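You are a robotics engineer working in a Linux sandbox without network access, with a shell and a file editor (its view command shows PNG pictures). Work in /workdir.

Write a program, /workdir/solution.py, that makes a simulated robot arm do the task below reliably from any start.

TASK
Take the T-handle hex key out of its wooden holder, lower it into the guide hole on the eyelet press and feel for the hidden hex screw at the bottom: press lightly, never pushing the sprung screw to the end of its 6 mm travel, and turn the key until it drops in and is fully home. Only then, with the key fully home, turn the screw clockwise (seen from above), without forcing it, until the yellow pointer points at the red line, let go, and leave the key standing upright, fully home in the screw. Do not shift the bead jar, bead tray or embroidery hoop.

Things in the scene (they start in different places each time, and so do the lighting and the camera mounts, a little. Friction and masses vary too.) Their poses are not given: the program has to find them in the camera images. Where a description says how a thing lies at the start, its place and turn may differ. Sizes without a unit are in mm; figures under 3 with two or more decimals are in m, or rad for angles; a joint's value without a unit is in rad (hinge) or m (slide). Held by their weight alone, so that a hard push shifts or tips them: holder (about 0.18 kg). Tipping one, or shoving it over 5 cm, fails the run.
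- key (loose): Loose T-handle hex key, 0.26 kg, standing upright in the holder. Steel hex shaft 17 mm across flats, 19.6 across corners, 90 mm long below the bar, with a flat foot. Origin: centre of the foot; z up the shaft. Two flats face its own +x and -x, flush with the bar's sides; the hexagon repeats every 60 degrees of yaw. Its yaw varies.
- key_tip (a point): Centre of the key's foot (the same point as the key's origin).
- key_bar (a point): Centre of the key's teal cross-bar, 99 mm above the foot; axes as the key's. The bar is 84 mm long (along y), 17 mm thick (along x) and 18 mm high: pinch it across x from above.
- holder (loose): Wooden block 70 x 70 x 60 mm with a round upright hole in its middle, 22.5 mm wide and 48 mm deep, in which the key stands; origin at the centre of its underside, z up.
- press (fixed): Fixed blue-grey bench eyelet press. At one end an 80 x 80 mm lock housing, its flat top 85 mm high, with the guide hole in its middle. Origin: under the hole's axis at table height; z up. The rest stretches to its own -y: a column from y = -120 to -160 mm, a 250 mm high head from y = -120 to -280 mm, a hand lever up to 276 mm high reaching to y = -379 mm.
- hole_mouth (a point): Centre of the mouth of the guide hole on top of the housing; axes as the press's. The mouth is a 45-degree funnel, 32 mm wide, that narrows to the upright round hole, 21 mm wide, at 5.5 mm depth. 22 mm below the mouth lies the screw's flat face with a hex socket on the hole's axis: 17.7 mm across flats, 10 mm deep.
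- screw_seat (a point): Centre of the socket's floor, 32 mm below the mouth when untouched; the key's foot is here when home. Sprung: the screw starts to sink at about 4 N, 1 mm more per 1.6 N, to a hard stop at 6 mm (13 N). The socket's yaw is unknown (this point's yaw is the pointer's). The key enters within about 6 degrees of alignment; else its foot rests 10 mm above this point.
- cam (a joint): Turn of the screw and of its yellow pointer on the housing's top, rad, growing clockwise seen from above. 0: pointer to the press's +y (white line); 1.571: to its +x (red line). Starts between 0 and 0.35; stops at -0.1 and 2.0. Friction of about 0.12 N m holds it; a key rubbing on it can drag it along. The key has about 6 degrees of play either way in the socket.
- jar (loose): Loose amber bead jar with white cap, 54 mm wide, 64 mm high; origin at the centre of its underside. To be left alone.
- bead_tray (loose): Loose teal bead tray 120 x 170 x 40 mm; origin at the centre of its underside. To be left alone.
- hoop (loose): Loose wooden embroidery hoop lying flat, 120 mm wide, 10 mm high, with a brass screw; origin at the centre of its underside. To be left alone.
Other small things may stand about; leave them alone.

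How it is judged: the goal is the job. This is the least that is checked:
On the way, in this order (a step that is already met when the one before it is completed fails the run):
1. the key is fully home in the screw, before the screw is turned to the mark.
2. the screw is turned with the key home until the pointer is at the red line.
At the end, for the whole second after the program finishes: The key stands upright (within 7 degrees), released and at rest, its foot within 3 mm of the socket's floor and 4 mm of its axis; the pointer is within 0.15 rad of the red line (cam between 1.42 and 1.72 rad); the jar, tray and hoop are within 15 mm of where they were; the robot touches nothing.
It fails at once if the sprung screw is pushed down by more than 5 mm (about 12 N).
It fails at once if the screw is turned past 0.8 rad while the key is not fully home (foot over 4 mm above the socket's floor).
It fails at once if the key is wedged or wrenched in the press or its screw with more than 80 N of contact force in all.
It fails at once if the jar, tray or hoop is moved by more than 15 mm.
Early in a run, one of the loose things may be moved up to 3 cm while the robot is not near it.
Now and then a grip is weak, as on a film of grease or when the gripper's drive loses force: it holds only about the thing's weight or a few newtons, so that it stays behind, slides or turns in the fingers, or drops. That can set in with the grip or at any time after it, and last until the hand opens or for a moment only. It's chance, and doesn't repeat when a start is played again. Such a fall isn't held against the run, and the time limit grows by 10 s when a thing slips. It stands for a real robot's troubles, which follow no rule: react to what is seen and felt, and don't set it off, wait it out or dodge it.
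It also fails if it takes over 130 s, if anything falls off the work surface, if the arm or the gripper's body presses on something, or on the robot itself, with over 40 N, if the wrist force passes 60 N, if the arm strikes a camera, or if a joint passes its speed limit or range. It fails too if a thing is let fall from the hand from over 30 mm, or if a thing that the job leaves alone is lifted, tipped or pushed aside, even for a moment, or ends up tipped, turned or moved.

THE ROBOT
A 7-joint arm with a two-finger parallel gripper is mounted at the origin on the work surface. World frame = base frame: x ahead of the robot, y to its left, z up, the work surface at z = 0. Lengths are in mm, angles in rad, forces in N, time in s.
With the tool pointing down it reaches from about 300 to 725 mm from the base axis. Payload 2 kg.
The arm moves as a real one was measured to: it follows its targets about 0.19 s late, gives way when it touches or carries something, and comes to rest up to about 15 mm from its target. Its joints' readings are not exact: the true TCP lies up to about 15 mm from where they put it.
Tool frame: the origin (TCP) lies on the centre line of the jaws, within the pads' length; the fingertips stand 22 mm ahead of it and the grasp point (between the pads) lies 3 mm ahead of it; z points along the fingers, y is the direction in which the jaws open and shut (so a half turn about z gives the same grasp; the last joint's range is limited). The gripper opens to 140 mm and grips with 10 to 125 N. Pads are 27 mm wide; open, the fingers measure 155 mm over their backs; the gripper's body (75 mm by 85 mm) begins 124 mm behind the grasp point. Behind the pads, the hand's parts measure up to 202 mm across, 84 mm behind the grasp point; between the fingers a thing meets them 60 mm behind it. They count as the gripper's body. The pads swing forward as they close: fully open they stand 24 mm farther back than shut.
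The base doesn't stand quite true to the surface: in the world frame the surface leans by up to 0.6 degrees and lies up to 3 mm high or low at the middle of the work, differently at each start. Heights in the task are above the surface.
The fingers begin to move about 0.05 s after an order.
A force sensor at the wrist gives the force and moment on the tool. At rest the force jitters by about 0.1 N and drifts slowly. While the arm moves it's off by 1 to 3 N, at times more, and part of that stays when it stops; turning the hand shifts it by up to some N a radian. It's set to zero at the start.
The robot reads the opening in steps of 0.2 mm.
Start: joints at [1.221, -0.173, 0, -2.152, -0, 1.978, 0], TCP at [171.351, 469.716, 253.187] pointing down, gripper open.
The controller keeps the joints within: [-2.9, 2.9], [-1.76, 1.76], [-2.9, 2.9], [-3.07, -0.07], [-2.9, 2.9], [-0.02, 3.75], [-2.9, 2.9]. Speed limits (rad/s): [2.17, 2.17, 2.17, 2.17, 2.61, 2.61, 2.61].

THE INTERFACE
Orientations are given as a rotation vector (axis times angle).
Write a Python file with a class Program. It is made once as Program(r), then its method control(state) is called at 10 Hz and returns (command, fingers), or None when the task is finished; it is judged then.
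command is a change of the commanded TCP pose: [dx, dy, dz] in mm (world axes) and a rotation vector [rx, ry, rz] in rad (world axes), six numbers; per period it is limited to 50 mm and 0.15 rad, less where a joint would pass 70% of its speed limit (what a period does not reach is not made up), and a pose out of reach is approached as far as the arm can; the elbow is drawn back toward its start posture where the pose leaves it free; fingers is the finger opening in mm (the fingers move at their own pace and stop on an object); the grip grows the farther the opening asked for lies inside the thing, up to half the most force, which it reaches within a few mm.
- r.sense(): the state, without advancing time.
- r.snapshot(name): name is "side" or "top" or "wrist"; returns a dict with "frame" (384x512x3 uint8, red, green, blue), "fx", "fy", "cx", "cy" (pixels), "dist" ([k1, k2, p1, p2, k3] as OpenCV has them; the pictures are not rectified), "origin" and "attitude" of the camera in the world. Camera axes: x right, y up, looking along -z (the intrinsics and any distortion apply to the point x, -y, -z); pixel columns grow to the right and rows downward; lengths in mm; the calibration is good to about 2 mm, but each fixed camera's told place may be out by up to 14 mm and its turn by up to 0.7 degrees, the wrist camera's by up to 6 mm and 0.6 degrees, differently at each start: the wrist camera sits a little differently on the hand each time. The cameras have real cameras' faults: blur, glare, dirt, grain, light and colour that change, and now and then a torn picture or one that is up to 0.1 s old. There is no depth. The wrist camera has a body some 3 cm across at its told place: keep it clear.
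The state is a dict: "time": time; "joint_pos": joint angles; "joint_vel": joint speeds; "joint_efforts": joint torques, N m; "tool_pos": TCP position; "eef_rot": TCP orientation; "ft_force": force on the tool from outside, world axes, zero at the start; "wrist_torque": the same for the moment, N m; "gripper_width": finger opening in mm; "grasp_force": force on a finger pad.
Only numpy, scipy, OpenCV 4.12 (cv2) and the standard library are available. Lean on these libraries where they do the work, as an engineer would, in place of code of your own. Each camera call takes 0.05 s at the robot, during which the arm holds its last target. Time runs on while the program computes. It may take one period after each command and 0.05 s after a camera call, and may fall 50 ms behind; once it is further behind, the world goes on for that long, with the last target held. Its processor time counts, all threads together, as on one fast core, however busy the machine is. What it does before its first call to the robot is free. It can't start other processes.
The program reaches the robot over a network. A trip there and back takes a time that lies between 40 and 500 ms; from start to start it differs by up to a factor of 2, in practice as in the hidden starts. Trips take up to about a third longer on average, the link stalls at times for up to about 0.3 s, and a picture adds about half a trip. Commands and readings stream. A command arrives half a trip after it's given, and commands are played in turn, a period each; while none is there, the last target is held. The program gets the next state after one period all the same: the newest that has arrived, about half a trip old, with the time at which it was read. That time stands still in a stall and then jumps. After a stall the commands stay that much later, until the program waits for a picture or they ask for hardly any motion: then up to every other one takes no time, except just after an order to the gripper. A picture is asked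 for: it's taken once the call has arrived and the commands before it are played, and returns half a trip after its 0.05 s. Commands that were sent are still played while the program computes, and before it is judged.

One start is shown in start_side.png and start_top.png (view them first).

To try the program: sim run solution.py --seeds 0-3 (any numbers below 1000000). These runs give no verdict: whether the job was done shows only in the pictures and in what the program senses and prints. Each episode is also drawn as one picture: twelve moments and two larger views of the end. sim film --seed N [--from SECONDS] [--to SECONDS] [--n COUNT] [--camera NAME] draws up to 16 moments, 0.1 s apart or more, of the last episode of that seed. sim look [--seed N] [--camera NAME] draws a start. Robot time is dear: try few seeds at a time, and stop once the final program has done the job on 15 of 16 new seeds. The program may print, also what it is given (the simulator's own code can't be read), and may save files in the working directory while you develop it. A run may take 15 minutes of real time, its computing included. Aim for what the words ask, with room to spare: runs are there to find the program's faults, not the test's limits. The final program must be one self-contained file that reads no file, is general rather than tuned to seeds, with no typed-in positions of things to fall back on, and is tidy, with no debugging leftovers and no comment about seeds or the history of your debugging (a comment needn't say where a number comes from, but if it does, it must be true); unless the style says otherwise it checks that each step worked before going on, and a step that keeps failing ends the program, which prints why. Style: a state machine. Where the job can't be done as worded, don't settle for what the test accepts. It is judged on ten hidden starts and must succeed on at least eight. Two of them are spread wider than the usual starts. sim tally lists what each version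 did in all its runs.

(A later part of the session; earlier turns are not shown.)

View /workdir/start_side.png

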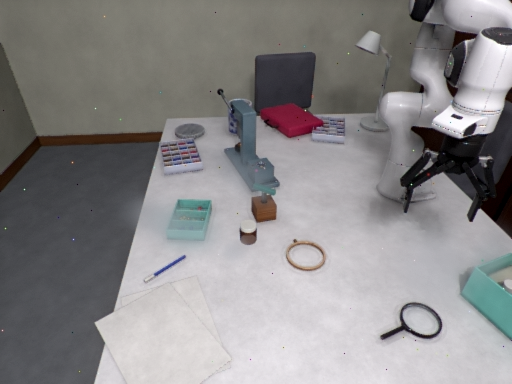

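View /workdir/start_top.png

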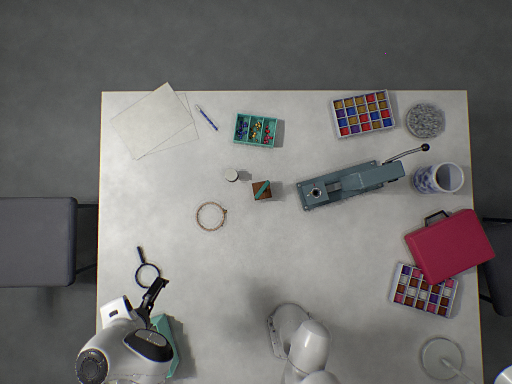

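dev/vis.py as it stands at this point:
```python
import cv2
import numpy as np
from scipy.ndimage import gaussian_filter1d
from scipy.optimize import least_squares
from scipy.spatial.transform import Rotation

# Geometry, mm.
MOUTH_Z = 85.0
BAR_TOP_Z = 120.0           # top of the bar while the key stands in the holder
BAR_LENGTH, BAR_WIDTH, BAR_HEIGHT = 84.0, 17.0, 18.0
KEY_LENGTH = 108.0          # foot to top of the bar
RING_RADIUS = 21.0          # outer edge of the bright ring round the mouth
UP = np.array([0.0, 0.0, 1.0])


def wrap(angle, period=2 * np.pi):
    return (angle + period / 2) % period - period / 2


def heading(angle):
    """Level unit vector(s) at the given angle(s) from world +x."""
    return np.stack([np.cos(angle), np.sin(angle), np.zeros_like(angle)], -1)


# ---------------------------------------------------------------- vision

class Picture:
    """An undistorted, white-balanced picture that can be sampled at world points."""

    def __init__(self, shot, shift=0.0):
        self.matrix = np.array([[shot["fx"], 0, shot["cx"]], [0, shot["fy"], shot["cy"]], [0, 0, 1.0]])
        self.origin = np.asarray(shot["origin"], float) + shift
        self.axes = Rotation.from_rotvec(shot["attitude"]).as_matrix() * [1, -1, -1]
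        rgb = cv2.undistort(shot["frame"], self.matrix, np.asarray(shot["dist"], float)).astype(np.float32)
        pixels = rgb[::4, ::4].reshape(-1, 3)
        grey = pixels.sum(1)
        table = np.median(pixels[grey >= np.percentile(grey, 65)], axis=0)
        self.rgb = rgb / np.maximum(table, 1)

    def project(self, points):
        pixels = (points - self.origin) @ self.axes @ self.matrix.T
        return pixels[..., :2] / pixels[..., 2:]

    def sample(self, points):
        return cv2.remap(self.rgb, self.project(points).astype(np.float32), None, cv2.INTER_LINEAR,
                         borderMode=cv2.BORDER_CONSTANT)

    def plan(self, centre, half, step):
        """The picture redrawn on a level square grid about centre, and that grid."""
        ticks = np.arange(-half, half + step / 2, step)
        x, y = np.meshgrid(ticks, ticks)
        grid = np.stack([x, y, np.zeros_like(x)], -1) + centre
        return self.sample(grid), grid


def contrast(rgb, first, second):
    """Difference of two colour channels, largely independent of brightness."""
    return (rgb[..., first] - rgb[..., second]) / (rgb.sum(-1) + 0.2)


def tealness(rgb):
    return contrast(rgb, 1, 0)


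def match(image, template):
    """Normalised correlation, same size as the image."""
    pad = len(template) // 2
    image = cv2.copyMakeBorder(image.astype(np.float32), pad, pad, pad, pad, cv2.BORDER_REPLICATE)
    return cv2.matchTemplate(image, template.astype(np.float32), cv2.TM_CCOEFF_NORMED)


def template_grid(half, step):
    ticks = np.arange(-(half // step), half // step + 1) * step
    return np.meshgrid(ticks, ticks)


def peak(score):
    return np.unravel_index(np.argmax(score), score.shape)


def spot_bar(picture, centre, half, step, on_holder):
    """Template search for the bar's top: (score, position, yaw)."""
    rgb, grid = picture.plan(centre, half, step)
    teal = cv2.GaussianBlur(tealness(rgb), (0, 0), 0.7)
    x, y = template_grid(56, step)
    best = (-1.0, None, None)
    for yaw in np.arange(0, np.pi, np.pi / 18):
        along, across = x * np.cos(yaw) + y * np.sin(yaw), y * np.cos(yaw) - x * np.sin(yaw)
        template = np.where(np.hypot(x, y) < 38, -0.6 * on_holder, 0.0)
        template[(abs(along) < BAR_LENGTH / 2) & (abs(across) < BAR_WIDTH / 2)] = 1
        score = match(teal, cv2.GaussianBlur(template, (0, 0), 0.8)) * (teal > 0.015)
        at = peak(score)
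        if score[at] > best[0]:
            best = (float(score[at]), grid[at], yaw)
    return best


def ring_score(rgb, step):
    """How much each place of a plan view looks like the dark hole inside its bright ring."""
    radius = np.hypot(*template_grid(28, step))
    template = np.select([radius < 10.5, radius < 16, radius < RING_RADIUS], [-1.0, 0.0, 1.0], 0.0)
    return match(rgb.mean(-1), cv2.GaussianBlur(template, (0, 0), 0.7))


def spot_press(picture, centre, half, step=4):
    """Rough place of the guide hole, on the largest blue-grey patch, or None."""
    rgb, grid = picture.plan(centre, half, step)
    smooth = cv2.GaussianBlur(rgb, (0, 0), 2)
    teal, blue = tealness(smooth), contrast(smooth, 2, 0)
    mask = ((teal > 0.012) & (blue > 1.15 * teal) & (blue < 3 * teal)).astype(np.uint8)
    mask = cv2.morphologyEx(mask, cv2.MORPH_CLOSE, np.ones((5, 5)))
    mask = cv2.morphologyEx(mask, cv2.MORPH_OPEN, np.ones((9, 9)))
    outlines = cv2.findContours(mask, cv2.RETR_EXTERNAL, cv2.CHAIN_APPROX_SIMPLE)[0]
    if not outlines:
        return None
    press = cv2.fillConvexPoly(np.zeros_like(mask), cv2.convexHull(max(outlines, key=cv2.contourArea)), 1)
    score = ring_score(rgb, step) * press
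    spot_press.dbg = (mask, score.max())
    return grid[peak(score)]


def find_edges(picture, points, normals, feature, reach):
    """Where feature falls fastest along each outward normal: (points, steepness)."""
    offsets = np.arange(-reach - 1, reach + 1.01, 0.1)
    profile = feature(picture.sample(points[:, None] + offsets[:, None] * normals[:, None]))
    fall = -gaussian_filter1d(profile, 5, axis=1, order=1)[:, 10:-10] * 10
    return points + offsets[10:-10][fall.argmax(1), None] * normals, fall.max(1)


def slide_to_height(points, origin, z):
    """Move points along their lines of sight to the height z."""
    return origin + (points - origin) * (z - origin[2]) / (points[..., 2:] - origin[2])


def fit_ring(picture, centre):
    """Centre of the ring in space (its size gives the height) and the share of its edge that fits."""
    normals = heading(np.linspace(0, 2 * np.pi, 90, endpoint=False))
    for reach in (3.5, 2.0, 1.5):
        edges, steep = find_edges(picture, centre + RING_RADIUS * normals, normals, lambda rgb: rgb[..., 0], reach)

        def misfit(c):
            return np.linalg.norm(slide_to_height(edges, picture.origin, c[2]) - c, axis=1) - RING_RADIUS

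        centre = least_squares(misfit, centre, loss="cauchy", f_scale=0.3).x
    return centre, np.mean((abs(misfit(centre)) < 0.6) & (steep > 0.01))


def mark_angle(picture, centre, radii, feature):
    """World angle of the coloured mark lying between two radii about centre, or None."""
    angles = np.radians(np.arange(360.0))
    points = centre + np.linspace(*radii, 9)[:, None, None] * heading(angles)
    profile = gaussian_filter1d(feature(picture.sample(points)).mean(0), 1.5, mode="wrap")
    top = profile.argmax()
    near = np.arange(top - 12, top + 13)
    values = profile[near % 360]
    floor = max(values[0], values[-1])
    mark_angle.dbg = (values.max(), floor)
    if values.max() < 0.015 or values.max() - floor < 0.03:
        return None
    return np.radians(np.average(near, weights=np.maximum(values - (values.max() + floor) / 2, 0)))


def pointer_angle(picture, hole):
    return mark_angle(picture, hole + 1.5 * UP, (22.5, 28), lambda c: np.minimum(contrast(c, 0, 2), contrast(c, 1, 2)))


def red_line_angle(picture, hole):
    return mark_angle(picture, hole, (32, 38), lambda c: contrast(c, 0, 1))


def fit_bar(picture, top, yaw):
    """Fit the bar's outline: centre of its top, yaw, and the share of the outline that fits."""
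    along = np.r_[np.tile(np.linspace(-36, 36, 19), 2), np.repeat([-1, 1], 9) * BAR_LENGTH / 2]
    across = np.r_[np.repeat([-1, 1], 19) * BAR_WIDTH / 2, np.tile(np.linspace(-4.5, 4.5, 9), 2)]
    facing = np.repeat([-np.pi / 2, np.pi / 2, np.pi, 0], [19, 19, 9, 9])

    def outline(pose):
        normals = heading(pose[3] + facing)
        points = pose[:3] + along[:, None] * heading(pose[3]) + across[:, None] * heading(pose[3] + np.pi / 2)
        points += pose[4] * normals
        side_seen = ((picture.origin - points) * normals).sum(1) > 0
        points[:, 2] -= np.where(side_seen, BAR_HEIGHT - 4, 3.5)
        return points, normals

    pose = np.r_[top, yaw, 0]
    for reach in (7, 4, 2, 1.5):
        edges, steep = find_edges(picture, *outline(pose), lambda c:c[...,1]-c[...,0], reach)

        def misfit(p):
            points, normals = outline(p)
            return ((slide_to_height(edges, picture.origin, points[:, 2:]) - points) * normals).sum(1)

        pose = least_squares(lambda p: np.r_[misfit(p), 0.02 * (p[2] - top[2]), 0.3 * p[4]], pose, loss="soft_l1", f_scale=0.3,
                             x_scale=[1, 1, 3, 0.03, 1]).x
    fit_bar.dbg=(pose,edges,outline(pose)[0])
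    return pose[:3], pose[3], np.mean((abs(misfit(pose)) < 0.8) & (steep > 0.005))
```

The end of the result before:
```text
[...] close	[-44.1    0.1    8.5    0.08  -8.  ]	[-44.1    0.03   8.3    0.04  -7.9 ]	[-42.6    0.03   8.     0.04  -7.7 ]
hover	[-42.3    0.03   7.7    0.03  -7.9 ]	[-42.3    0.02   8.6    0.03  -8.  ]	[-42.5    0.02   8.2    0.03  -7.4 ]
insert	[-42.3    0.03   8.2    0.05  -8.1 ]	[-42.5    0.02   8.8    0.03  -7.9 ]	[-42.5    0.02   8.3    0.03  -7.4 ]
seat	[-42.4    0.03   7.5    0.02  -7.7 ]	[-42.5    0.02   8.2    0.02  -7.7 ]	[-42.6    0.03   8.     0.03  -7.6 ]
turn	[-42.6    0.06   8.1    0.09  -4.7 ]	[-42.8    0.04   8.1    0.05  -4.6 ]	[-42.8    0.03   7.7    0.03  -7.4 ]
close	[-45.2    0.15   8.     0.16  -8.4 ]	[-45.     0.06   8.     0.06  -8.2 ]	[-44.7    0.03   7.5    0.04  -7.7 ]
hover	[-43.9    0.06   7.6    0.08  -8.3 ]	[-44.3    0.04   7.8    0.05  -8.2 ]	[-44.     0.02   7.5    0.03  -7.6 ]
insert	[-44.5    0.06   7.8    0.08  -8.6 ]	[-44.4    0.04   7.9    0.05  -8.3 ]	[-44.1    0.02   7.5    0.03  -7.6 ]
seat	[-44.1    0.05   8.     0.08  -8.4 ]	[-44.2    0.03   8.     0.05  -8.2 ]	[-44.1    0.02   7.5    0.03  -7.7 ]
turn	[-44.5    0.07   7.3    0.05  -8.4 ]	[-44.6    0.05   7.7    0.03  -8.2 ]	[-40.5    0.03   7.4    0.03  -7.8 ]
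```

```bash
cd /workdir; cat > solution.py <<'E'
"""Set the eyelet press's hidden screw with the T-handle hex key.

A state machine: each state is a generator that yields once per control period
and returns the name of the next state. Units are mm, rad, N, N m and s.
"""
from collections import Counter, deque

import cv2
import numpy as np
from scipy.ndimage import gaussian_filter1d
from scipy.optimize import least_squares
from scipy.spatial.transform import Rotation

# The things.
MOUTH_Z = 85.0
RING_RADIUS = 21.0          # outer edge of the bright ring round the mouth
FACE_DEPTH, SOCKET_DEPTH = 22.0, 10.0
KEY_LENGTH = 108.0          # foot to top of the bar
KEY_WEIGHT = 2.55
BAR_LENGTH, BAR_WIDTH, BAR_HEIGHT, BAR_ROUNDING = 84.0, 17.0, 18.0, 3.7
BAR_IN_HOLDER = 35.0        # top of the bar above the mouth, key in the holder
BAR_AT_HOME = KEY_LENGTH - FACE_DEPTH - SOCKET_DEPTH

# The robot.
REACH_CENTRE, REACH_HALF = np.array([480.0, 0.0, 0.0]), 440.0
WRIST_RANGE = np.radians(155)   # usable hand yaw either side of the arm's bearing
SENSOR_TO_FOOT = 0.38           # lever of the wrist sensor, m
JAW_WIDE, JAW_NEAR, JAW_SHUT = 84.0, 46.0, 8.0

# The job.
GRASP_DEPTH = 10.0          # TCP below the top of the bar
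LOOK_HEIGHT = 55.0          # TCP above the top of the bar
CARRY_HEIGHT = 35.0         # foot above the mouth
PUSH = 4.0
POINTER_TOLERANCE = 0.07
TORQUE_ENGAGED, TORQUE_LIMIT = 0.07, 0.28
DEADLINE = 124.0

UP = np.array([0.0, 0.0, 1.0])
DEG = np.pi / 180


class Failure(Exception):
    """The job cannot go on."""


def wrap(angle, period=2 * np.pi):
    return (angle + period / 2) % period - period / 2


def heading(angle):
    """Level unit vector(s) at the given angle(s) from world +x."""
    return np.stack([np.cos(angle), np.sin(angle), np.zeros_like(angle)], -1)


def bearing(vector):
    return np.arctan2(vector[1], vector[0])


def pointing_down(yaw):
    return Rotation.from_euler("xz", [np.pi, yaw])


# ---------------------------------------------------------------- vision

class Picture:
    """An undistorted, white-balanced picture that can be sampled at points in space."""

    def __init__(self, shot, origin, attitude):
        self.matrix = np.array([[shot["fx"], 0, shot["cx"]], [0, shot["fy"], shot["cy"]], [0, 0, 1.0]])
        self.origin = np.asarray(origin, float)
        self.axes = attitude.as_matrix() * [1, -1, -1]
        rgb = cv2.undistort(shot["frame"], self.matrix, np.asarray(shot["dist"], float)).astype(np.float32)
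        pixels = rgb[::4, ::4].reshape(-1, 3)
        grey = pixels.sum(1)
        table = np.median(pixels[grey >= np.percentile(grey, 65)], axis=0)
        self.rgb = rgb / np.maximum(table, 1)

    def project(self, points):
        pixels = (points - self.origin) @ self.axes @ self.matrix.T
        return pixels[..., :2] / pixels[..., 2:]

    def sample(self, points):
        return cv2.remap(self.rgb, self.project(points).astype(np.float32), None, cv2.INTER_LINEAR)

    def plan(self, centre, half, step):
        """The picture redrawn on a level square grid about centre, and that grid."""
        x, y = square_grid(half, step)
        grid = np.stack([x, y, np.zeros_like(x)], -1) + centre
        return self.sample(grid), grid

    def slide(self, points, z):
        """Points moved along their lines of sight to the height z."""
        return self.origin + (points - self.origin) * (z - self.origin[2]) / (points[..., 2:] - self.origin[2])


def square_grid(half, step):
    ticks = np.arange(-(half // step), half // step + 1) * step
    return np.meshgrid(ticks, ticks)


def contrast(rgb, first, second):
    """Difference of two colour channels, largely independent of brightness."""
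    return (rgb[..., first] - rgb[..., second]) / (rgb.sum(-1) + 0.2)


def greenness(rgb):
    return (contrast(rgb, 1, 0) + contrast(rgb, 1, 2)) / 2


def yellowness(rgb):
    return np.minimum(contrast(rgb, 0, 2), contrast(rgb, 1, 2))


def redness(rgb):
    return contrast(rgb, 0, 1)


def match(image, template):
    """Normalised correlation with a softened template, the size of the image."""
    pad = len(template) // 2
    image = cv2.copyMakeBorder(image.astype(np.float32), pad, pad, pad, pad, cv2.BORDER_REPLICATE)
    return cv2.matchTemplate(image, cv2.GaussianBlur(template.astype(np.float32), (0, 0), 0.7), cv2.TM_CCOEFF_NORMED)


def peak(score):
    return np.unravel_index(np.argmax(score), score.shape)


def spot_bar(picture, centre, half, step, on_holder):
    """Rough (position, yaw) of the teal bar, with brown wood round it if on_holder, or None."""
    rgb, grid = picture.plan(centre, half, step)
    teal = cv2.GaussianBlur(-redness(rgb), (0, 0), 0.7)
    x, y = square_grid(56, step)
    best, found = 0.5, None
    for yaw in np.arange(0, 180, 10) * DEG:
        along, across = x * np.cos(yaw) + y * np.sin(yaw), y * np.cos(yaw) - x * np.sin(yaw)
        template = np.where(np.hypot(x, y) < 38, -0.6 * on_holder, 0.0)
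        template[(abs(along) < BAR_LENGTH / 2) & (abs(across) < BAR_WIDTH / 2)] = 1
        score = match(teal, template) * (teal > 0.01)
        if score.max() > best:
            best, found = score.max(), (grid[peak(score)], yaw)
    return found


def ring_score(rgb, step):
    """How much each place of a plan view looks like the dark hole inside its bright ring."""
    radius = np.hypot(*square_grid(28, step))
    return match(rgb.mean(-1), np.select([radius < 10.5, radius < 16, radius < RING_RADIUS], [-1.0, 0.0, 1.0], 0.0))


def spot_hole(picture, centre, half, step=4):
    """Rough position of the guide hole, on the largest blue-grey patch, or None."""
    rgb, grid = picture.plan(centre, half, step)
    smooth = cv2.GaussianBlur(rgb, (0, 0), 2)
    teal, blue = contrast(smooth, 1, 0), contrast(smooth, 2, 0)
    mask = ((teal > 0.012) & (blue > 1.15 * teal) & (blue < 3 * teal)).astype(np.uint8)
    mask = cv2.morphologyEx(mask, cv2.MORPH_CLOSE, np.ones((5, 5)))
    mask = cv2.morphologyEx(mask, cv2.MORPH_OPEN, np.ones((9, 9)))
    outlines = cv2.findContours(mask, cv2.RETR_EXTERNAL, cv2.CHAIN_APPROX_SIMPLE)[0]
    if not outlines:
        return None
    press = cv2.fillConvexPoly(np.zeros_like(mask), cv2.convexHull(max(outlines, key=cv2.contourArea)), 1)
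    score = ring_score(rgb, step) * cv2.dilate(press, np.ones((9, 9)))
    return grid[peak(score)] if score.max() > 0.5 else None


def falls(picture, points, normals, feature, reach):
    """Offsets along each point's normal, and how fast feature falls there, per mm."""
    offsets = np.arange(-reach - 1, reach + 1.01, 0.1)
    profile = feature(picture.sample(points[:, None] + offsets[:, None] * normals[:, None]))
    return offsets[10:-10], -10 * gaussian_filter1d(profile, 5, axis=1, order=1)[:, 10:-10]


def find_edges(picture, points, normals, feature, reach):
    """The steepest fall of feature along each normal: (points, steepness)."""
    offsets, fall = falls(picture, points, normals, feature, reach)
    return points + offsets[fall.argmax(1), None] * normals, fall.max(1)


def fit_ring(picture, centre, height_known=False):
    """Centre of the ring, whose size gives its height, or None."""
    normals = heading(np.arange(0, 360, 4) * DEG)
    height = centre[2]
    for reach in (3.5, 2.0, 1.5):
        edges, steep = find_edges(picture, centre + RING_RADIUS * normals, normals, lambda rgb: rgb[..., 0], reach)

        def misfit(c):
            return np.linalg.norm(picture.slide(edges, c[2]) - c, axis=1) - RING_RADIUS

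        centre = least_squares(lambda c: np.r_[misfit(c), height_known * (c[2] - height)], centre,
                               loss="cauchy", f_scale=0.3).x
    share = np.mean((abs(misfit(centre)) < 0.6) & (steep > 0.01))
    return centre if share > (0.3 if height_known else 0.55) and abs(centre[2] - height) < 35 else None


def find_ring(picture, near):
    rgb, grid = picture.plan(near, 75, 1.5)
    score = ring_score(rgb, 1.5)
    return fit_ring(picture, grid[peak(score)]) if score.max() > 0.4 else None


def mark_angle(picture, centre, radii, feature):
    """World angle of the coloured mark lying between two radii about centre, or None."""
    points = centre + np.linspace(*radii, 9)[:, None, None] * heading(np.arange(360) * DEG)
    profile = gaussian_filter1d(feature(picture.sample(points)).mean(0), 1.5, mode="wrap")
    near = profile.argmax() + np.arange(-12, 13)
    values = profile[near % 360]
    floor = max(values[0], values[-1])
    if values.max() < 0.01 or values.max() - floor < 0.03:
        return None
    return np.average(near, weights=np.maximum(values - (values.max() + floor) / 2, 0)) * DEG


def pointer_angle(picture, hole):
    return mark_angle(picture, hole + 1.5 * UP, (22.5, 28), yellowness)


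def red_line_angle(picture, hole):
    return mark_angle(picture, hole, (32, 38), redness)


def fit_bar(picture, top, yaw):
    """(Centre of the top, yaw) of the bar from its outline, whose length gives its height, or None."""
    along = np.r_[np.tile(np.linspace(-36, 36, 19), 2), np.repeat([-1, 1], 9) * BAR_LENGTH / 2]
    across = np.r_[np.repeat([-1, 1], 19) * BAR_WIDTH / 2, np.tile(np.linspace(-4.5, 4.5, 9), 2)]
    facing = np.repeat([-90, 90, 180, 0], [19, 19, 9, 9]) * DEG

    def outline(pose):
        """pose: x, y, z, yaw, and how far blur moves every edge outward."""
        normals = heading(pose[3] + facing)
        points = pose[:3] + along[:, None] * heading(pose[3]) + across[:, None] * heading(pose[3] + np.pi / 2)
        side_seen = ((picture.origin - points) * normals).sum(1) > 0
        points[:, 2] -= np.where(side_seen, BAR_HEIGHT - BAR_ROUNDING, BAR_ROUNDING)
        return points + pose[4] * normals, normals

    pose = np.r_[top, yaw, 0]
    for reach in (7, 4, 2, 1.5):
        edges, steep = find_edges(picture, *outline(pose), lambda rgb: rgb[..., 1] - rgb[..., 0], reach)

        def misfit(p):
            points, normals = outline(p)
            return ((picture.slide(edges, points[:, 2:]) - points) * normals).sum(1)

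        pose = least_squares(lambda p: np.r_[misfit(p), 0.02 * (p[2] - top[2]), 0.3 * p[4]], pose,
                             loss="soft_l1", f_scale=0.3, x_scale=[1, 1, 3, 0.03, 1]).x
    share = np.mean((abs(misfit(pose)) < 0.8) & (steep > 0.005))
    return (pose[:3], pose[3]) if share > 0.6 else None


def held_bar(picture, top):
    """In the tool frame, where the held bar's near end appears if its top is about at top, or None."""
    def edge(points, normal, reach):
        offsets, fall = falls(picture, points, np.tile(normal, (len(points), 1)), greenness, reach)
        fall = np.median(fall, axis=0)
        # The outermost strong fall: highlights make others inside the outline.
        strong = np.flatnonzero((fall[1:-1] > 0.55 * fall.max()) & (np.diff(np.sign(np.diff(fall))) < 0))
        return offsets[strong[-1]] if len(strong) and fall.max() > 0.003 else np.nan

    x, y = np.eye(3)[:2]
    end = top - BAR_LENGTH / 2 * x + (BAR_HEIGHT - BAR_ROUNDING) * UP
    outward = edge(end + np.linspace(-4, 4, 9)[:, None] * y, -x, 14)
    if np.isnan(outward):
        return None
    strip = end + (np.linspace(5, 18, 14)[:, None] - outward) * x
    near = edge(strip + BAR_WIDTH / 2 * y, y, 4.5)
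    far = edge(strip - BAR_WIDTH / 2 * y - (BAR_HEIGHT - 2 * BAR_ROUNDING) * UP, -y, 4.5)
    return None if np.isnan(near + far) else end - (outward + 0.6) * x + (near - far) / 2 * y


# ---------------------------------------------------------------- motion

class Arm:
    """Steers the tip: the TCP, or the key's foot and axis while the key is held.

    The arm is soft and sticky, so the aim is moved until the readings are right.
    Generator methods yield once per control period.
    """

    def __init__(self, state):
        self.history = deque(maxlen=10)
        self.update(state)
        self.sent = (np.array(state["tool_pos"], float), self.tool)
        self.aim_yaw = bearing(self.tool.apply([1, 0, 0]))
        self.set_tip(np.zeros(3))
        self.jaw = JAW_WIDE
        self.zero = np.zeros(6)

    def update(self, state):
        self.state = state
        self.tool = Rotation.from_rotvec(state["eef_rot"])
        self.fresh = not self.history or state["time"] > self.history[-1]["time"]
        if self.fresh:
            self.history.append(state)

    def command(self):
        rotation = Rotation.from_rotvec(self.aim_tilt) * pointing_down(self.aim_yaw) * self.lean.inv()
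        position = self.aim - rotation.apply(self.tip)
        change = np.r_[position - self.sent[0], (rotation * self.sent[1].inv()).as_rotvec()]
        self.sent = (position, rotation)
        return change, self.jaw

    def set_tip(self, tip, pitch=0.0):
        """Steer the tool-frame point tip from now on, and an axis pitched about tool y. Nothing moves."""
        self.tip, self.lean = tip, Rotation.from_euler("y", pitch)
        self.aim = self.sent[0] + self.sent[1].apply(tip)
        self.aim_tilt = (self.sent[1] * self.lean * pointing_down(self.aim_yaw).inv()).as_rotvec()

    def in_tool(self, point):
        return self.tool.inv().apply(point - np.asarray(self.state["tool_pos"]))

    @property
    def position(self):
        return np.asarray(self.state["tool_pos"]) + self.tool.apply(self.tip)

    @property
    def yaw(self):
        return self.aim_yaw + wrap(bearing(self.tool.apply([1, 0, 0])) - self.aim_yaw)

    @property
    def tilt_error(self):
        return np.cross((self.tool * self.lean).apply(UP), -UP)

    @property
    def empty(self):
        return self.state["gripper_width"] < JAW_SHUT + 1.5

    def wrench(self, count=3):
        recent = list(self.history)[-count:]
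        return np.mean([np.r_[s["ft_force"], s["wrist_torque"]] for s in recent], axis=0) - self.zero

    def tare(self):
        self.zero = self.zero + self.wrench(5)

    def wait(self, periods):
        for _ in range(periods):
            yield

    def rest(self):
        """Wait for the commands to be played and the arm to stop."""
        yield from self.wait(6)
        for _ in range(20):
            before = self.history[-3]
            turned = (Rotation.from_rotvec(before["eef_rot"]) * self.tool.inv()).magnitude()
            if np.linalg.norm(np.subtract(before["tool_pos"], self.state["tool_pos"])) < 0.7 and turned < 0.004:
                return
            yield

    def glide(self, goal, yaw=None, speed=230.0, spin=1.1):
        """A smooth move, without feedback, ending upright."""
        start, start_yaw, start_tilt = self.aim, self.aim_yaw, self.aim_tilt
        shift, turn = goal - start, 0.0 if yaw is None else yaw - start_yaw
        periods = int(15 * max(np.linalg.norm(shift) / speed, abs(turn) / spin)) + 3
        for u in np.linspace(0, 1, periods + 1)[1:]:
            u = u * u * (3 - 2 * u)
            self.aim, self.aim_yaw, self.aim_tilt = start + u * shift, start_yaw + u * turn, (1 - u) * start_tilt
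            yield

    def track(self, goal, speed, tolerance, patience=35):
        """Go up or down to goal, steering out errors of position and tilt; returns the sideways error left."""
        previous, left = np.zeros(6), goal[2] - self.position[2]
        waited = good = 0
        while waited < patience and good < 2:
            error = np.r_[goal - self.position, self.tilt_error]
            near = np.hypot(*error[:2]) < tolerance and abs(error[2]) < 3.5 and np.linalg.norm(error[3:]) < 0.01
            good = good + 1 if near else 0
            step = np.clip(left, -speed / 10, speed / 10)
            left -= step
            waited += step == 0
            if waited < 9:      # the height reading still trails the move
                error[2] = 0
            change = 0.08 * self.fresh * error + 0.4 * (error - previous)
            previous = error
            self.aim = self.aim + change[:3] + step * UP
            self.aim_tilt = self.aim_tilt + change[3:]
            yield
        return np.hypot(*(goal - self.position)[:2])

    def feel(self, push=None, rise=0.0):
        """One period in the hole: give way sideways, keep upright, and press with push or else move by rise."""
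        if self.fresh:
            wrench = self.wrench()
            sideways = np.array([-wrench[4], wrench[3], 0]) / SENSOR_TO_FOOT
            if push is not None:
                rise = np.clip(0.1 * (wrench[2] - push), -0.45, 1.0)
            self.aim = self.aim + np.clip(0.18 * sideways, -0.8, 0.8)
            self.aim_tilt = self.aim_tilt + 0.05 * self.tilt_error
        self.aim = self.aim + rise * UP
        yield

    def spin(self, step, lead):
        """Advance the aimed yaw by step, but no more than lead ahead of the hand, however late the link is."""
        room = lead - np.sign(step) * (self.aim_yaw - self.yaw)
        self.aim_yaw += np.sign(step) * np.clip(room, 0, abs(step))


# ---------------------------------------------------------------- the job

class Program:
    MAX_VISITS = 5

    def __init__(self, r):
        self.r = r
        self.arm = None
        self.state = "survey"
        self.machine = self.run()
        self.camera = None          # told pose of the wrist camera in the tool frame
        self.mount = np.zeros(3)    # measured correction to its place
        self.hole = self.bar = self.bar_yaw = None
        self.pointer = self.first_pointer = self.red = None
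        self.height_bias = 0.0      # of the bar's height as seen
        self.grip = None            # where the held bar's end appeared when it was gripped
        self.top = None             # the held bar's top in the tool frame
        self.face = None            # height of the foot resting on the screw's face
        self.in_press = self.home = self.slipped = False
        self.visits = Counter()

    def control(self, state):
        if self.arm is None:
            self.arm = Arm(state)
        self.arm.update(state)
        try:
            if state["time"] > DEADLINE:
                raise Failure("out of time")
            next(self.machine)
        except StopIteration:
            print("Done: the key is home and the pointer is at the red line.")
            return None
        except Failure as failure:
            print(f"Stopped in state '{self.state}': {failure}.")
            return None
        return self.arm.command()

    def run(self):
        while self.state != "done":
            self.visits[self.state] += 1
            if self.visits[self.state] > self.MAX_VISITS:
                raise Failure("this step keeps failing")
            self.state = yield from getattr(self, self.state)()

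    def retry(self, state, why):
        print(f"{self.arm.state['time']:.0f} s, {self.state}: {why}; going to '{state}'.")
        return state

    # ---- helpers

    def look(self):
        """A wrist picture in the world frame, once the arm is still."""
        yield from self.arm.rest()
        shot = self.r.snapshot("wrist")
        origin, attitude = np.asarray(shot["origin"]), Rotation.from_rotvec(shot["attitude"])
        if self.camera is None:
            self.arm.update(self.r.sense())
            self.camera = (self.arm.in_tool(origin), self.arm.tool.inv() * attitude)
        return Picture(shot, origin + self.arm.tool.apply(self.mount), attitude)

    def see_grip(self):
        for _ in range(2):
            picture = Picture(self.r.snapshot("wrist"), self.camera[0] + self.mount, self.camera[1])
            end = held_bar(picture, self.top)
            if end is not None:
                return end
        return None

    def slide(self):
        """How far the key has slid in the fingers, in the tool frame; None if it has not, as far as can be seen."""
        end = None if self.grip is None else self.see_grip()
        if end is None:
            return None
        # The jaws fix the bar's y, so the line of sight meets that plane where the end really is.
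        eye = self.camera[0] + self.mount
        moved = eye + (end - eye) * (self.grip[1] - eye[1]) / (end[1] - eye[1]) - self.grip
        return moved if abs(moved[0]) > 2.0 or abs(moved[2]) > 5.5 else None

    def grip_weak(self):
        return max(s["grasp_force"] for s in list(self.arm.history)[-3:]) < 25

    def turn_left(self):
        """Clockwise turn that brings the pointer to the red line."""
        return wrap(self.pointer - self.red)

    def working_yaw(self):
        """Hand yaw that keeps the pointer in view beside the bar and leaves the wrist room to seek and turn."""
        arm_yaw = bearing(self.hole)
        return arm_yaw + np.clip(wrap(self.pointer - 115 * DEG - arm_yaw),
                                 self.turn_left() + 16 * DEG - WRIST_RANGE, WRIST_RANGE - 90 * DEG)

    def grasp_yaw(self):
        """Of the two hand yaws along the bar, the better one."""
        arm_yaw = bearing(self.bar)
        wanted = self.working_yaw() + (45 * DEG if self.in_press else 0)
        wanted = np.clip(wanted, arm_yaw - WRIST_RANGE + np.pi / 2, arm_yaw + WRIST_RANGE - np.pi / 2)
        return wanted + wrap(self.bar_yaw - wanted, np.pi)

    def over_bar(self, yaw):
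        """TCP position from which the camera looks along the bar's middle plane."""
        return self.bar + LOOK_HEIGHT * UP - pointing_down(yaw).apply([0, self.camera[0][1], 0])

    # ---- states

    def survey(self):
        """Find the hole and the key roughly, with the top camera."""
        shot = self.r.snapshot("top")
        picture = Picture(shot, shot["origin"], Rotation.from_rotvec(shot["attitude"]))
        self.hole = spot_hole(picture, REACH_CENTRE + MOUTH_Z * UP, REACH_HALF)
        bar = spot_bar(picture, REACH_CENTRE + (MOUTH_Z + 20) * UP, REACH_HALF, 4, True)
        if self.hole is None or bar is None:
            yield from self.arm.wait(5)
            return self.retry("survey", "the press or the key is not seen")
        self.bar, self.bar_yaw = bar
        return "find_hole"

    def find_hole(self):
        """Measure the hole and its marks at several hand yaws, which also shows how the camera sits on the hand."""
        arm = self.arm
        self.mount = np.zeros(3)
        centres, rows, pointers, reds = [], [], [], []
        aside = 0.0
        for yaw in bearing(self.hole) + np.array([65, -45, 10, -100, -45, 65]) * DEG:
            yield from arm.glide(self.hole + 115 * UP + aside * heading(yaw), yaw)
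            picture = yield from self.look()
            centre = find_ring(picture, self.hole)
            marks = [None] if centre is None else [pointer_angle(picture, centre), red_line_angle(picture, centre)]
            if None in marks or not 0.9 < wrap(marks[0] - marks[1]) < 1.9:
                aside = 20.0 - aside    # try another part of the lens
                continue
            self.hole = centre
            centres.append(centre)
            rows.append(np.c_[np.eye(2), -arm.tool.as_matrix()[:2, :2]])
            pointers.append(heading(marks[0]))
            reds.append(heading(marks[1]))
            if len(centres) > 1:
                solution = np.linalg.lstsq(np.vstack(rows), np.array(centres)[:, :2].ravel(), rcond=None)[0]
                if np.ptp(centres, axis=0)[2] < 8 and np.hypot(*solution[2:]) < 14:
                    break
        else:
            raise Failure("the guide hole and its marks cannot be measured")
        self.hole = np.r_[solution[:2], np.median(centres, axis=0)[2]]
        self.mount = np.r_[solution[2:], 0]
        self.pointer = self.first_pointer = bearing(np.sum(pointers, axis=0))
        self.red = bearing(np.sum(reds, axis=0))
        return "find_key"

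    def find_key(self):
        """Measure the key standing in the holder."""
        arm = self.arm
        self.bar[2] = height = self.hole[2] + BAR_IN_HOLDER
        yaw = self.grasp_yaw()
        missed = (self.visits["find_key"] - self.visits["grasp"] - 1) * (8 * heading(yaw) + 6 * UP)
        yield from arm.glide(self.over_bar(yaw) + missed, yaw)
        picture = yield from self.look()
        rough = spot_bar(picture, self.bar, 90, 2, True)
        if rough is None:
            return self.retry("find_key", "the key is not seen in the holder")
        offset = np.linalg.norm(rough[0] - self.bar)
        self.bar, self.bar_yaw = rough
        fit = fit_bar(picture, *rough)
        if offset > 22 or fit is None or abs(fit[0][2] - height) > 15:
            return self.retry("find_key", "the key needs a better look")
        self.bar, self.bar_yaw = picture.slide(fit[0], height + 0.25 * (fit[0][2] - height)), fit[1]
        self.height_bias = fit[0][2] - height
        return "grasp"

    def grasp(self):
        """Pinch the bar, in the holder or in the press, and note how the key sits in the hand."""
        arm = self.arm
        shaft = np.r_[(self.hole if self.in_press else self.bar)[:2], self.bar[2]]
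        arm.jaw = JAW_NEAR
        yield from arm.glide(shaft + 36 * UP, self.grasp_yaw())
        yield from arm.rest()
        if (yield from arm.track(shaft - GRASP_DEPTH * UP, 32, 1.2)) > 3:
            return self.retry("release", "the hand is not centred on the key")
        arm.tare()
        arm.zero[2] -= KEY_WEIGHT
        for arm.jaw in np.linspace(30, JAW_SHUT, 7):
            yield
        for _ in range(20):
            if not self.grip_weak():
                break
            yield
        if self.grip_weak() or not 11 < arm.state["gripper_width"] < 19:
            return self.retry("release", "the grip is not firm")
        self.top = arm.in_tool(self.bar) * [1, 0, 1]
        self.grip = self.see_grip()
        if self.grip is not None and abs(self.grip[0] + BAR_LENGTH / 2 - self.top[0]) < 4:
            self.top[0] = self.grip[0] + BAR_LENGTH / 2
        axis = arm.tool.inv().apply(shaft - KEY_LENGTH * UP - self.bar) * [1, 0, 1]
        arm.set_tip(self.top + axis, np.arctan2(axis[0], axis[2]))
        self.slipped = False
        if not self.in_press:
            self.face = arm.position[2] + KEY_LENGTH - BAR_IN_HOLDER - FACE_DEPTH
            return "lift"
        self.face = arm.position[2]
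        return "turn" if self.home else "back_off"

    def lift(self):
        """Draw the key up, checking that it comes along while the holder can still take it back."""
        arm = self.arm
        start = arm.position
        yield from arm.glide(start + 6 * UP)
        yield from arm.track(start + 32 * UP, 30, 6.0, patience=6)
        slide = self.slide()
        if arm.empty or self.grip_weak() or slide is not None:
            risen = 0 if arm.empty else arm.position[2] - start[2] - (0 if slide is None else slide[2])
            yield from arm.glide(arm.aim - max(risen, 0) * UP, speed=40)
            yield from arm.rest()
            return self.retry("release", "the key slipped")
        yield from arm.track(start + 56 * UP, 40, 6.0, patience=1)
        return "carry"

    def carry(self):
        """Bring the key's foot just above the mouth."""
        arm = self.arm
        mouth = np.r_[self.hole[:2], self.face + FACE_DEPTH]
        yield from arm.glide(np.r_[arm.aim[:2], mouth[2] + CARRY_HEIGHT], speed=120)
        yield from arm.glide(mouth + CARRY_HEIGHT * UP, self.working_yaw(), speed=180)
        yield from arm.rest()
        if arm.empty:
            return self.retry("recover", "the key has dropped")
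        slide = self.slide()
        if slide is not None:
            self.slipped = True
            arm.set_tip(arm.tip + slide, arm.lean.as_rotvec()[1])
        yield from arm.track(mouth + (10 if self.slipped else 6) * UP, 25, 1.5)
        yield from arm.wait(5)
        arm.tare()
        return "insert"

    def insert(self):
        """Lower the key until it presses lightly on the screw."""
        arm = self.arm
        touching = pressing = 0
        for _ in range(300):
            yield from arm.feel(PUSH)
            above, force = arm.position[2] - self.face, arm.wrench()[2]
            if arm.empty:
                return self.retry("recover", "the key has dropped")
            on_rim = above > SOCKET_DEPTH + 3
            self.in_press |= not on_rim
            touching = touching + 1 if force > 0.4 * PUSH else 0
            pressing = pressing + 1 if force > 0.8 * PUSH else 0
            if above < -SOCKET_DEPTH - 6:
                return self.retry("release", "the key slides in the fingers")
            if on_rim and touching > 50:
                return self.retry("re_aim", "the key stands on the rim")
            if not on_rim and (pressing > 3 or touching > 50):
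                break
        else:
            raise Failure("the screw is not felt")
        if self.slipped or self.grip_weak():
            return self.retry("release", "the key needs a new grip")
        self.face = arm.position[2]
        if above < -SOCKET_DEPTH / 2:
            return self.retry("back_off", "the key went straight in, so the face is not yet felt")
        return "seek"

    def re_aim(self):
        """Lift off the rim and try to either side along the bar, the one way the key can swing unseen."""
        arm = self.arm
        yield from arm.glide(arm.aim + 25 * UP, speed=60)
        tries = self.visits["re_aim"]
        arm.set_tip(arm.tip + [7.0 * tries * (-1) ** tries, 0, 0], arm.lean.as_rotvec()[1])
        return "carry"

    def back_off(self):
        """Raise the foot clear of the socket, still in the guide hole, and turn it to another angle."""
        arm = self.arm
        for _ in range(16):
            yield from arm.feel(rise=1.0)
        for _ in range(40):
            if arm.position[2] > self.face + SOCKET_DEPTH + 1.5:
                break
            yield from arm.feel(rise=0.3)
        else:
            raise Failure("the key cannot be raised")
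        if self.slide() is not None:
            self.slipped = True
            return self.retry("insert", "the key slipped")
        for _ in range(12):
            arm.spin(2.2 * DEG, 25 * DEG)
            yield from arm.feel()
            if abs(arm.wrench()[5]) > 2 * TORQUE_ENGAGED:
                break
        return "insert"

    def seek(self):
        """Turn the key slowly on the screw's face, away from the red line, until it starts to drop."""
        arm = self.arm
        start, idle = arm.yaw, arm.wrench(8)[5]
        for _ in range(250):
            arm.spin(1.0 * DEG, 6 * DEG)
            yield from arm.feel(PUSH)
            if arm.position[2] < self.face - 1.7 or abs(arm.wrench()[5] - idle) > TORQUE_ENGAGED + 0.02:
                arm.zero[5] += idle
                return "seat"
            if self.grip_weak():
                return self.retry("release", "the grip has weakened")
            if arm.yaw - bearing(self.hole) > WRIST_RANGE - 30 * DEG:
                return self.retry("release", "the wrist is running out of turn")
            if arm.yaw - start > 75 * DEG:
                break
        return self.retry("back_off", "the key did not drop")

    def seat(self):
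        """Press the key home, rocking it within its play so that the socket's walls cannot hold it up."""
        arm = self.arm
        middle, pressing = arm.yaw + 2 * DEG, 0
        for period in range(90):
            depth, wrench = self.face - arm.position[2], arm.wrench()
            if abs(wrench[5]) > 0.05:
                middle += np.sign(wrench[5]) * 0.3 * DEG
            arm.aim_yaw = middle + (period > 25) * 2.5 * DEG * np.sin(period / 2.5)
            yield from arm.feel(PUSH)
            pressing = pressing + 1 if wrench[2] > 0.75 * PUSH and depth > SOCKET_DEPTH - 1.7 else 0
            if pressing > 3 or depth > SOCKET_DEPTH + 3:
                break
        if depth > SOCKET_DEPTH + 3 or self.grip_weak() or self.slide() is not None:
            return self.retry("release", "the key slid in the fingers")
        if pressing <= 3:
            return self.retry("back_off", f"the key stopped {depth:.1f} mm deep")
        self.home = True
        return "turn"

    def turn(self):
        """With the key pressed home, take up the play, then turn the screw by what the pointer lacks."""
        arm = self.arm
        for _ in range(50):
            if arm.wrench(5)[2] > 0.6 * PUSH:
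                break
            yield from arm.feel(PUSH)
        seat, start, idle = arm.position[2], arm.yaw, arm.wrench(5)[5]
        sense = -np.sign(self.turn_left())
        goal = None
        for _ in range(300):
            torque, risen = -sense * (arm.wrench(2)[5] - idle), arm.position[2] - seat
            if torque > TORQUE_LIMIT:
                return self.retry("release", "the screw resists")
            if risen < -4 or self.grip_weak():
                return self.retry("release", "the key slips in the fingers")
            if goal is None and (torque > TORQUE_ENGAGED or abs(arm.yaw - start) > 18 * DEG):
                goal = arm.yaw + sense * min(abs(self.turn_left()), WRIST_RANGE - sense * (arm.yaw - bearing(self.hole)))
            if goal is None:
                arm.spin(sense * 0.8 * DEG, 5 * DEG)
            elif sense * (goal - arm.yaw) < 1.8 * DEG:
                return "release"
            elif risen < 2:
                arm.spin(sense * np.clip(sense * (goal - arm.aim_yaw) + 0.5 * DEG, 0, 1.5 * DEG), 14 * DEG)
            yield from arm.feel(0.85 * PUSH)
        return self.retry("release", "the turn does not finish")

    def release(self):
        """Take the load off the key, open the jaws and rise clear."""
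        arm = self.arm
        if self.in_press and arm.tip.any():
            for period in range(16):
                if period == 4:
                    arm.aim_yaw = arm.yaw + 3 * DEG * np.sign(self.turn_left()) * self.home
                yield from arm.feel(0.0)
            self.bar, self.bar_yaw = np.r_[self.hole[:2], self.hole[2] + BAR_AT_HOME], arm.yaw
        for arm.jaw in np.r_[np.linspace(15, 24, 5), JAW_WIDE]:
            yield
        for _ in range(30):
            if arm.state["gripper_width"] > JAW_NEAR:
                break
            yield
        else:
            raise Failure("the jaws do not open")
        arm.set_tip(np.zeros(3))
        yield from arm.glide(np.r_[arm.position[:2], self.bar[2] + 40], speed=120)
        return "inspect" if self.in_press else "find_key"

    def inspect(self):
        """Look at the key standing free in the press: finish, or grip it again."""
        arm = self.arm
        arm_yaw, first = bearing(self.hole), arm.aim_yaw
        for swing in np.array([0, 40, -40, 80]) * DEG:
            yaw = np.clip(first + swing, arm_yaw - WRIST_RANGE, arm_yaw + WRIST_RANGE)
            yield from arm.glide(self.bar + LOOK_HEIGHT * UP if swing else self.over_bar(yaw), yaw)
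            picture = yield from self.look()
            hole = fit_ring(picture, self.hole, height_known=True)
            rough = spot_bar(picture, self.bar, 60, 2, False)
            fit = None if rough is None else fit_bar(picture, *rough)
            pointer = None if hole is None else pointer_angle(picture, hole)
            if fit is not None and pointer is not None:
                break
        else:
            raise Failure("the key and the pointer cannot be seen in the press")
        self.pointer = pointer
        height = fit[0][2] - self.height_bias - self.hole[2]
        turned = wrap(self.first_pointer - pointer) > 0.2
        self.home = turned or (self.home and height < BAR_AT_HOME + SOCKET_DEPTH / 2)
        level = BAR_AT_HOME if self.home else np.clip(height, BAR_AT_HOME, BAR_AT_HOME + SOCKET_DEPTH)
        self.bar, self.bar_yaw = picture.slide(fit[0], self.hole[2] + level), fit[1]
        lean = np.hypot(*(self.bar - hole)[:2]) / KEY_LENGTH
        print(f"Pointer {self.turn_left():+.3f} rad short of the red line; key leaning {lean / DEG:.1f} degrees, "
              f"seen {height - BAR_AT_HOME:+.1f} mm from home.")
        if lean > 7 * DEG:
            raise Failure("the key does not stand in the guide hole")
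        if abs(self.turn_left()) < POINTER_TOLERANCE:
            return "done"
        return self.retry("grasp", "the pointer is not at the red line")

    def recover(self):
        yield
        raise Failure("the key has fallen")
E
sed -i "s/def _tag(s): .*/def _tag(s): return s.state/" dev/harness.py
cat >> dev/harness.py <<'E'
    def run(s):
        g = super().run(); last = None
        for x in g:
            if s.state != last:
                last = s.state; a = s.arm
                print('   [%.1f %s] pos %s yaw %.0f face %s' % (a.state['time'], last, a.position, a.yaw / DEG, None if s.face is None else round(s.face, 1)), *(['hole', s.hole, 'mount', s.mount, 'left %.2f' % s.turn_left()] if last == 'find_key' else ['bar', s.bar, 'bias %.1f' % s.height_bias] if last == 'grasp' else ['tip', a.tip, a.lean.as_rotvec()[1]/DEG] if last in ('lift','back_off') else []))
            yield x
    def see_grip(s):
        e = super().see_grip(); print('      grip', e, s.top); return e
E
cat > dev/go.sh <<'E'
cd /workdir; cat solution.py dev/harness.py $2 > dev/logged.py; sim run dev/logged.py --seeds $1 | grep -v "drawn, picture"
E
time bash dev/go.sh 3-6
```

```text
seed 3: ran (53.64 s)
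  peaks (forces smoothed over 0.04 s; joint_speed as a share of its limit): {'wrist_N': 3.67, 'joint_speed': 0.37}
  printed:
    log /workdir/data/r_1279801.pkl
       [0.0 find_hole] pos [171.81 470.07 254.07] yaw 70 face None
       [9.7 find_key] pos [460.46 -45.13 203.74] yaw -49 face None hole [465.49 -43.26  88.48] mount [-1.57  0.61  0.  ] left 1.44
       [13.8 grasp] pos [731.52 107.72 178.58] yaw -89 face None bar [713.38 107.42 124.27] bias 3.1
          grip [-43.95  -1.5    4.47] [-0.35  0.   -9.83]
       [22.0 lift] pos [714.39 109.01  16.27] yaw -91 face 67.3 tip [-2.06  0.   98.17] -0.05795712195874234
          grip [-43.95  -1.5    4.47] [-1.95  0.   -9.83]
       [26.1 carry] pos [714.65 107.54  55.14] yaw -91 face 67.3
          grip [-43.75  -1.5    4.47] [-1.95  0.   -9.83]
       [34.2 insert] pos [464.4  -43.9   96.47] yaw -30 face 67.3
    46 s, insert: the key went straight in, so the face is not yet felt; going to 'back_off'.
       [46.3 back_off] pos [464.65 -43.6   61.89] yaw -30 face 61.9 tip [-2.06  0.   98.17] -0.05795712195874234
    Stopped in state 'back_off': the key cannot be raised.
seed 4: ran (63.41 s)
  peaks (forces smoothed over 0.04 s; joint_speed as a share of its limit): {'wrist_N': 3.89, 'joint_speed': 0.48}
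  printed:
    log /workdir/data/r_7343508.pkl
       [0.0 find_hole] pos [171.79 470.08 254.07] yaw 70 face None
       [9.8 find_key] pos [562.23  28.7  205.14] yaw -39 face None hole [563.21  32.91  90.77] mount [-0.11  0.74  0.  ] left 1.45
       [13.0 grasp] pos [533.44 243.02 181.42] yaw -99 face None bar [533.32 244.03 125.47] bias -1.2
          grip [-44.3   -0.55   5.26] [-0.    0.   -9.04]
       [18.3 lift] pos [534.47 246.12  17.47] yaw -103 face 68.5 tip [-2.41  0.   98.96] -0.05729048017012674
          grip [-44.5   -0.5    5.26] [-2.3   0.   -9.04]
       [22.4 carry] pos [535.2  245.13  57.95] yaw -104 face 68.5
          grip [-42.6   -0.75   5.26] [-2.3   0.   -9.04]
       [30.5 insert] pos [562.74  32.63  97.12] yaw -49 face 68.5
       [41.0 seek] pos [562.47  34.19  68.42] yaw -49 face 68.4
       [45.1 seat] pos [560.09  33.58  65.62] yaw -20 face 68.4
          grip [-42.6   -0.5    5.26] [-2.3   0.   -9.04]
       [48.2 turn] pos [560.55  33.61  59.18] yaw -17 face 68.4
       [56.3 release] pos [563.83  35.88  59.07] yaw -106 face 68.4
       [59.8 inspect] pos [570.06  34.08 165.4 ] yaw -104 face 68.4
    Pointer +0.014 rad short of the red line; key leaning 1.3 degrees, seen +0.8 mm from home.
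    Done: the key is home and the pointer is at the red line.
seed 5: ran (62.39 s)
  peaks (forces smoothed over 0.04 s; joint_speed as a share of its limit): {'wrist_N': 5.35, 'joint_speed': 0.37}
  printed:
    log /workdir/data/r_10894549.pkl
       [0.0 find_hole] pos [171.78 470.06 254.06] yaw 70 face None
       [9.8 find_key] pos [585.94  30.09 202.88] yaw -40 face None hole [589.62  32.66  88.13] mount [3.3  2.75 0.  ] left 1.46
       [12.5 grasp] pos [444.07  65.84 178.14] yaw -49 face None bar [434.72  43.05 122.65] bias -1.9
          grip [-42.48  -0.9    5.63] [-0.18  0.   -8.67]
       [18.4 lift] pos [434.93  43.6   14.65] yaw -51 face 65.7 tip [-0.58  0.   99.33] -0.05142850453194506
          grip [-42.48  -0.8    5.63] [-0.48  0.   -8.67]
       [22.4 carry] pos [435.34  44.25  56.75] yaw -51 face 65.7
          grip [-42.58  -0.25   5.63] [-0.48  0.   -8.67]
       [30.8 insert] pos [589.24  32.17  99.19] yaw -41 face 65.7
    43 s, insert: the key needs a new grip; going to 'release'.
       [42.8 release] pos [589.99  31.94  60.69] yaw -41 face 65.7
       [46.2 inspect] pos [591.07  32.16 169.68] yaw -41 face 65.7
    Pointer +1.460 rad short of the red line; key leaning 0.7 degrees, seen +1.7 mm from home.
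    48 s, inspect: the pointer is not at the red line; going to 'grasp'.
       [47.7 grasp] pos [603.9   46.11 218.18] yaw -40 face 65.7 bar [589.    33.02 165.78] bias -1.9
          grip [-42.37  -0.85   4.91] [ 0.13 -0.   -9.39]
       [54.3 back_off] pos [589.14  32.87  57.78] yaw -42 face 57.8 tip [ 0.42 -0.   98.61] 0.42001605655131374
    Stopped in state 'back_off': the key cannot be raised.
seed 6: ran (88.1 s)
  peaks (forces smoothed over 0.04 s; joint_speed as a share of its limit): {'wrist_N': 3.54, 'joint_speed': 0.38}
  printed:
    log /workdir/data/r_10604623.pkl
       [0.0 find_hole] pos [171.82 470.07 254.07] yaw 70 face None
       [10.4 find_key] pos [558.   -80.43 212.  ] yaw -52 face None hole [557.55 -80.76  98.05] mount [-2.43  2.53  0.  ] left 1.35
       [13.7 grasp] pos [560.25 192.85 188.28] yaw -59 face None bar [555.97 184.82 132.81] bias -0.9
          grip [-43.39  -0.5    5.79] [-0.29  0.   -8.51]
       [19.2 lift] pos [555.77 185.99  24.81] yaw -59 face 75.8 tip [-1.46  0.   99.49] -0.03619656435991937
          grip [-45.09  -0.45   5.79] [-1.39  0.   -8.51]
       [23.3 carry] pos [556.33 184.98  61.56] yaw -58 face 75.8
          grip [-43.49  -0.55   5.79] [-1.39  0.   -8.51]
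       [31.9 insert] pos [557.15 -81.07 104.71] yaw -43 face 75.8
       [41.8 seek] pos [557.57 -80.93  75.33] yaw -43 face 75.3
       [49.0 seat] pos [556.27 -81.25  72.66] yaw 8 face 75.3
          grip [-43.19  -0.45   5.79] [-1.39  0.   -8.51]
       [52.7 turn] pos [556.79 -81.04  65.58] yaw 2 face 75.3
       [63.3 release] pos [557.92 -79.32  65.49] yaw -92 face 75.3
       [66.8 inspect] pos [560.18 -81.17 172.26] yaw -91 face 75.3
    Pointer -0.359 rad short of the red line; key leaning 0.8 degrees, seen +4.0 mm from home.
    68 s, inspect: the pointer is not at the red line; going to 'grasp'.
       [68.3 grasp] pos [578.34 -81.81 227.6 ] yaw -91 face 75.3 bar [557.09 -80.44 174.05] bias -0.9
          grip [-43.76  -0.25   4.09] [ -0.16   0.   -10.21]
       [76.5 turn] pos [557.51 -79.16  66.05] yaw -91 face 66.0
       [81.1 release] pos [556.89 -79.86  66.21] yaw -60 face 66.0
       [84.5 inspect] pos [558.63 -81.48 168.04] yaw -61 face 66.0
    Pointer +0.008 rad short of the red line; key leaning 0.8 degrees, seen +3.6 mm from home.
    Done: the key is home and the pointer is at the red line.
4 run

real	4m22.297s
user	0m0.056s
sys	0m0.055s
```

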